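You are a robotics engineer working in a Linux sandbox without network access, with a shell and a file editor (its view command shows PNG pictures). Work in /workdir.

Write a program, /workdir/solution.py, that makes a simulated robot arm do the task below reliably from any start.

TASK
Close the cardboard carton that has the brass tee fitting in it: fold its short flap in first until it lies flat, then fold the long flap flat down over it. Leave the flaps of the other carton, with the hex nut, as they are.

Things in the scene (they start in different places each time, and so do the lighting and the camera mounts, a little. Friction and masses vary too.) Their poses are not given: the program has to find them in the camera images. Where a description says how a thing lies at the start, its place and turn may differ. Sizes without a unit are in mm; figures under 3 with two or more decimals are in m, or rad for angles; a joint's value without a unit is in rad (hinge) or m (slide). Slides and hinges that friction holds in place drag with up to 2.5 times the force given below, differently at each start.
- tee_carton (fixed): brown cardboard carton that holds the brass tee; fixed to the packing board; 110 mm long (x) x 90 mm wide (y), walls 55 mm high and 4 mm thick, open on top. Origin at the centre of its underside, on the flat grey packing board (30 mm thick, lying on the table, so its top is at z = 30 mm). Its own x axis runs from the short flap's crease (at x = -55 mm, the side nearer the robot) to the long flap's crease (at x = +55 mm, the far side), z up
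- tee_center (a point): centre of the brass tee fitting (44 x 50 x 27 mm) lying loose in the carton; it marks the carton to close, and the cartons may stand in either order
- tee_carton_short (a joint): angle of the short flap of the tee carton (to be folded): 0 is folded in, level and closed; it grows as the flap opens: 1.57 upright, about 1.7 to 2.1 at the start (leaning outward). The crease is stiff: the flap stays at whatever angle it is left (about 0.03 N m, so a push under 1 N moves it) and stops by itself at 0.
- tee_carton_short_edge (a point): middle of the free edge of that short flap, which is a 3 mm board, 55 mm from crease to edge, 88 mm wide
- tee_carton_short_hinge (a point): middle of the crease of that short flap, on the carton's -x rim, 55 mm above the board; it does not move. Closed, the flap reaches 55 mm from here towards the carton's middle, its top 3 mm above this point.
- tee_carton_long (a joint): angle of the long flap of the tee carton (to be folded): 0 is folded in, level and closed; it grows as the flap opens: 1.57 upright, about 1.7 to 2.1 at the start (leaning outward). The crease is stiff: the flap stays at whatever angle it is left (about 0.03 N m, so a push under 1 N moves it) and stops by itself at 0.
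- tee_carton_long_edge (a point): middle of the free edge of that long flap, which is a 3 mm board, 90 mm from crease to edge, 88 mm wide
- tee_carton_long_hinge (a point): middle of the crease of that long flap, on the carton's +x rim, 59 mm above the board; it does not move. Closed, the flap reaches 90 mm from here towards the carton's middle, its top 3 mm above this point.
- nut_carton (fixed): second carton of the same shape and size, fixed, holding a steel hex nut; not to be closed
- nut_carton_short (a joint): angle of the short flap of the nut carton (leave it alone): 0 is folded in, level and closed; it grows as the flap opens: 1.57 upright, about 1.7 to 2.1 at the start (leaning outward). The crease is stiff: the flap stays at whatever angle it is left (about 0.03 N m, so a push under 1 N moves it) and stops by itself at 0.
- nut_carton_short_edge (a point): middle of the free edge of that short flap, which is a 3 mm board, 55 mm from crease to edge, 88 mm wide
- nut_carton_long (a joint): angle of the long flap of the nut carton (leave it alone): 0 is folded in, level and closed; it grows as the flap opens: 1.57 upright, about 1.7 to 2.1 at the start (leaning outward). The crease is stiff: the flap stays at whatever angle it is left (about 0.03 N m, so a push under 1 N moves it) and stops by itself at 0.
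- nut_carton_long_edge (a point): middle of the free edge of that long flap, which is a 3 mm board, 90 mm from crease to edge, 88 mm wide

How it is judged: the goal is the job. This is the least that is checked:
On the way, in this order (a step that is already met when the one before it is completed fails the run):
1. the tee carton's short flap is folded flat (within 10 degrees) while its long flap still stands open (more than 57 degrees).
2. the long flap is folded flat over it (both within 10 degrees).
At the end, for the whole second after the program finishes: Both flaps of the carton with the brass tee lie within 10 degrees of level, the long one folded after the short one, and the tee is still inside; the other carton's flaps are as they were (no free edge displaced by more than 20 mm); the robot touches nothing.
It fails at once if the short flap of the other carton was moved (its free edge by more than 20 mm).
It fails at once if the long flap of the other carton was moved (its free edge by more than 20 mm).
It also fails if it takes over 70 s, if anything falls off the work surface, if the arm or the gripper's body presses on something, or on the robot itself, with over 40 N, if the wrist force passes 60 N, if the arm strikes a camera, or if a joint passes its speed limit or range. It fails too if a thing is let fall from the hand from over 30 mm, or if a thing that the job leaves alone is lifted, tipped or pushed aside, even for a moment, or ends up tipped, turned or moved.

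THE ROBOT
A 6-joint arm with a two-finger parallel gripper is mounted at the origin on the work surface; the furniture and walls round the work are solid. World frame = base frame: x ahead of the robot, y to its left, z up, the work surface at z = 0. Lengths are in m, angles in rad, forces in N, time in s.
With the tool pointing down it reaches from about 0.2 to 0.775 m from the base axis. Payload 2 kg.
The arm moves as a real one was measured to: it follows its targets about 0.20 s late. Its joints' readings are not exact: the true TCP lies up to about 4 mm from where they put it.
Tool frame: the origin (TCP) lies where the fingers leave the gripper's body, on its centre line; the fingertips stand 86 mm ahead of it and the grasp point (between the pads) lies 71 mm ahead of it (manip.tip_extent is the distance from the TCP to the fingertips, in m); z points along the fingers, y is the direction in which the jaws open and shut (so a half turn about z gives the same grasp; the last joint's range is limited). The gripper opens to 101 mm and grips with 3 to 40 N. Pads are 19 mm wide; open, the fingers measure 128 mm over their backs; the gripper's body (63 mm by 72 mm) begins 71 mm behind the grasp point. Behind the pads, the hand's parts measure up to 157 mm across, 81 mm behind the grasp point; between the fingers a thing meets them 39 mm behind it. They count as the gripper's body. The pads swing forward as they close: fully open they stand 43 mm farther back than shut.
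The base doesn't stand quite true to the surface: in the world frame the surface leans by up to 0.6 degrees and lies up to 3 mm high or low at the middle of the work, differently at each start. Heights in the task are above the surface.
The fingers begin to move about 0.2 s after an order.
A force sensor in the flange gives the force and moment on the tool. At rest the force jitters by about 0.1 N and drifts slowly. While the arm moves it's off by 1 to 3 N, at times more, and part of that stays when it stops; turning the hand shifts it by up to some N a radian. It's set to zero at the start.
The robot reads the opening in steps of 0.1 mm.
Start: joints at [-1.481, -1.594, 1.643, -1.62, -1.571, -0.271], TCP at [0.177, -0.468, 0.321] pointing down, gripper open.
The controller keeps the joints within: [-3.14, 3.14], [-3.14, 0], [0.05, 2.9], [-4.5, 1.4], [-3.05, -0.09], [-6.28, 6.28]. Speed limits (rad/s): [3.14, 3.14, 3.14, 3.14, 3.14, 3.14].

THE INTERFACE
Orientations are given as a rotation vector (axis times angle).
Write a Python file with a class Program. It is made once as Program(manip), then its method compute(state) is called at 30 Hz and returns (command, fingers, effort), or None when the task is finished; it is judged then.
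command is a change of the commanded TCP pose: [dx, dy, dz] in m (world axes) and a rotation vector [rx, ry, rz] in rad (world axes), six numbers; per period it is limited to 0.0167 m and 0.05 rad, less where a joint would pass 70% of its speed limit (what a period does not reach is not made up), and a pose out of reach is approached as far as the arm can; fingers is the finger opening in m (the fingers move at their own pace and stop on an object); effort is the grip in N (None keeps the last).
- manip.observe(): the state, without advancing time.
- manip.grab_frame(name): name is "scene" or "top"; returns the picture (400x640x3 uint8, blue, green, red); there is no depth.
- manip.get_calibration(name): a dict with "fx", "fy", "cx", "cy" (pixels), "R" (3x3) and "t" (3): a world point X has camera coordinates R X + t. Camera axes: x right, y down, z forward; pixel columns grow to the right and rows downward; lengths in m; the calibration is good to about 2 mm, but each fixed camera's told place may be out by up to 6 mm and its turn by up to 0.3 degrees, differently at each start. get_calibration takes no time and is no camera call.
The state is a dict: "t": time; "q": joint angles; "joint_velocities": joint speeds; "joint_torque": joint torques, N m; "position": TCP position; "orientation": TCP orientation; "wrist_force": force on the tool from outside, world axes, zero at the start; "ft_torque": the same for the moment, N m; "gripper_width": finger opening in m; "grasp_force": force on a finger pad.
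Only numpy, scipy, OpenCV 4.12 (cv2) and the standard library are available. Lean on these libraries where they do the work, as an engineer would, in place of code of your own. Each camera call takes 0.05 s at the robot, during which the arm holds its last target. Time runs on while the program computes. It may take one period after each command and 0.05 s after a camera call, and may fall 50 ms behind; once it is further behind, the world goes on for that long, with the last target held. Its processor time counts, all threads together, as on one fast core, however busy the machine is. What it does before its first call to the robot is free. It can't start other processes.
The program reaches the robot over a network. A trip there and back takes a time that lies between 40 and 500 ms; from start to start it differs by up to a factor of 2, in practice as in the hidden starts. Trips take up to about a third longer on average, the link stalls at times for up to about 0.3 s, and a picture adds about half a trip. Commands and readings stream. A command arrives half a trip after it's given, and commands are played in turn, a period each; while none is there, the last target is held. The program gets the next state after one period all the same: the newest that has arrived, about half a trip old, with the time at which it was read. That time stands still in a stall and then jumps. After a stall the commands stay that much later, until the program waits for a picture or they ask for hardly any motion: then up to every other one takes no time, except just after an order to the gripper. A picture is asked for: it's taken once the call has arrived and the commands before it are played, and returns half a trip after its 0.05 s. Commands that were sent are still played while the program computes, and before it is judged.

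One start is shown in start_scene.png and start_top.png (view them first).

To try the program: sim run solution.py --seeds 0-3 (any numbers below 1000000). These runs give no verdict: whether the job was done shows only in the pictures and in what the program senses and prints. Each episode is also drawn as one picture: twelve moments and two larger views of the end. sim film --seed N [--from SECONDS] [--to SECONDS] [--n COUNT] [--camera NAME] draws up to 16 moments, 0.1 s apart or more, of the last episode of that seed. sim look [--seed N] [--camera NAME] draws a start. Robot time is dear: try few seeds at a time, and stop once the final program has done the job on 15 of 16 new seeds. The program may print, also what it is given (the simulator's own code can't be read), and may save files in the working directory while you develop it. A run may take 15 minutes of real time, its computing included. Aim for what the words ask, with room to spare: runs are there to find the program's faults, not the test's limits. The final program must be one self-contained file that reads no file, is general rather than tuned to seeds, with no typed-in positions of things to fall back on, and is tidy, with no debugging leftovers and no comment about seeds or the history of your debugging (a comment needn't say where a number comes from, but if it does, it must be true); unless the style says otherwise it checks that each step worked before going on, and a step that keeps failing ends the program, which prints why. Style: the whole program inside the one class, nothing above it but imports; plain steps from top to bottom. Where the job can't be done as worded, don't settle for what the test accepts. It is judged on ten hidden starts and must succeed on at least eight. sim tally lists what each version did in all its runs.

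View /workdir/start_scene.png

View /workdir/start_top.png

```bash
cd /workdir; ls -la; sim --help; nproc; python3 -V
```

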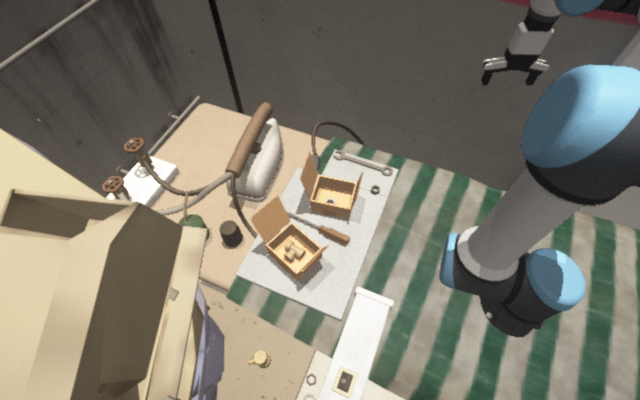

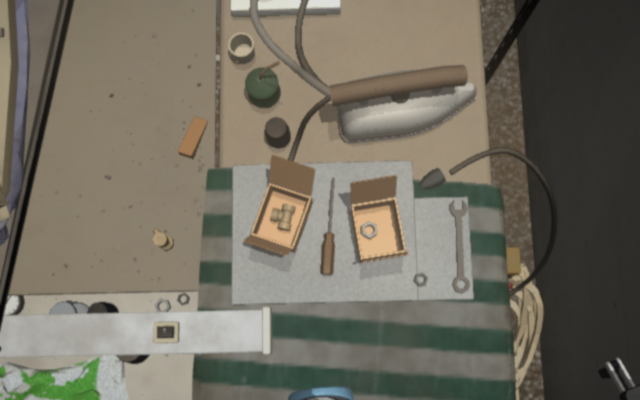

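```text
total 672
drwxr-xr-x  3 agent agent   4096 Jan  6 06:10 .
drwxr-xr-x 23 root  root    4096 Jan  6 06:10 ..
drwxr-xr-x  2 agent agent   4096 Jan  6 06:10 pics
-rw-r--r--  1 agent agent 399308 Jan  1  1970 start_scene.png
-rw-r--r--  1 agent agent 272656 Jan  1  1970 start_top.png
usage: sim [-h] {run,look,film,tally} ...

positional arguments:
  {run,look,film,tally}

options:
  -h, --help            show this help message and exit
4
Python 3.13.15
```

```bash
cd /workdir; sim run -h; sim look -h; sim film -h; sim tally; ls pics
mkdir -p data
cat > grab.py <<'E'
import numpy as np, cv2, pickle, time, os
class Program:
    def __init__(self, manip):
        self.m=manip
    def compute(self, s):
        d={'state':s,'tip':self.m.tip_extent}
        for n in ('top','scene'):
            d[n]=self.m.grab_frame(n); d[n+'2']=self.m.grab_frame(n); d[n+'_cal']=self.m.get_calibration(n)
        print(s, d['top_cal'], d['scene_cal'], [a for a in dir(self.m) if not a.startswith('_')])
        pickle.dump(d,open('/workdir/data/g_%d.pkl'%time.time_ns(),'wb'))
        return None
E
sim run grab.py --seeds 0-1; ls data pics
```

```text
usage: sim run [-h] [--seeds SEEDS] [--film] program

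positional arguments:
  program

options:
  -h, --help     show this help message and exit
  --seeds SEEDS
  --film
usage: sim look [-h] [--seed SEED] [--camera CAMERA]

options:
  -h, --help       show this help message and exit
  --seed SEED
  --camera CAMERA
usage: sim film [-h] [--seed SEED] [--from START] [--to STOP] [--n N]
                [--camera CAMERA]

options:
  -h, --help       show this help message and exit
  --seed SEED
  --from START
  --to STOP
  --n N
  --camera CAMERA
no runs yet
seed 0: ran (3.61 s)
  peaks (forces smoothed over 0.04 s; joint_speed as a share of its limit): {'wrist_N': 0.02, 'joint_speed': 0.0}
  printed:
    {'t': 0.0, 'q': array([-1.481316, -1.593912,  1.643424, -1.6203  , -1.5708  , -0.271332]), 'joint_velocities': array([ 0.00124086, -0.00069062, -0.00229675, -0.00117159, -0.00217062,
           -0.00010218]), 'joint_torque': array([-7.49998573e-02, -2.12345098e+01, -2.25154935e+01, -2.42171735e+00,
           -1.49011644e-03,  8.09710679e-03]), 'position': array([ 0.17650767, -0.46779287,  0.32118785]), 'orientation': array([-2.58397751e+00,  1.78679579e+00,  1.28042393e-05]), 'wrist_force': array([0., 0., 0.]), 'ft_torque': array([-6.89360063e-05, -9.69951632e-04,  5.86733829e-04]), 'grasp_force': 0.0, 'gripper_width': 0.10077599999999999} {'fx': 702.8655945120478, 'fy': 702.8655945120478, 'cx': 326.3800747211488, 'cy': 217.92358946919757, 'R': array([[ 0.00259806, -0.99999132, -0.00325804],
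           [-0.98474054, -0.00199147, -0.17401755],
           [ 0.17400955,  0.00366043, -0.98473716]]), 't': array([0.0052434 , 0.54670528, 1.36342766])} {'fx': 346.5437448466112, 'fy': 346.5437448466112, 'cx': 319.9127557702952, 'cy': 197.83875876468605, 'R': array([[-0.91967788, -0.39237504, -0.01531103],
           [-0.31932446,  0.77001084, -0.55237233],
           [ 0.22852677, -0.50311543, -0.83345689]]), 't': array([0.45040345, 0.25506358, 0.82832339])} ['MotionError', 'get_calibration', 'grab_frame', 'observe', 'tip_extent']
seed 1: ran (3.14 s)
  peaks (forces smoothed over 0.04 s; joint_speed as a share of its limit): {'wrist_N': 0.03, 'joint_speed': 0.0}
  printed:
    {'t': 0.0, 'q': array([-1.481292, -1.593888,  1.6434  , -1.620312, -1.5708  , -0.271296]), 'joint_velocities': array([-0.00038642,  0.0004849 , -0.00229722, -0.00031476,  0.00255522,
            0.00208341]), 'joint_torque': array([ 2.01696836e-01, -2.14863639e+01, -2.24899889e+01, -2.40927219e+00,
            3.56173151e-02,  1.87109025e-02]), 'position': array([ 0.17652007, -0.46780175,  0.32118929]), 'orientation': array([ 2.58396587e+00, -1.78681065e+00, -7.40670654e-07]), 'wrist_force': array([0., 0., 0.]), 'ft_torque': array([0.01124229, 0.00749443, 0.00423622]), 'grasp_force': 0.0, 'gripper_width': 0.10077599999999999} {'fx': 702.8655945120478, 'fy': 702.8655945120478, 'cx': 326.3800747211488, 'cy': 217.92358946919757, 'R': array([[-0.01907039, -0.99980782,  0.00454459],
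           [-0.98971804,  0.01823309, -0.14186525],
           [ 0.14175513, -0.00720329, -0.98987555]]), 't': array([-1.11232158e-03,  5.12444542e-01,  1.37332507e+00])} {'fx': 346.5437448466112, 'fy': 346.5437448466112, 'cx': 319.9127557702952, 'cy': 197.83875876468605, 'R': array([[-0.88579875, -0.46405224,  0.00401304],
           [-0.3891589 ,  0.73807326, -0.55118347],
           [ 0.252816  , -0.48979934, -0.83437442]]), 't': array([0.48352936, 0.27913432, 0.82116901])} ['MotionError', 'get_calibration', 'grab_frame', 'observe', 'tip_extent']
2 run
data:
g_1799215908096015666.pkl
g_1799215909196285954.pkl

pics:
```

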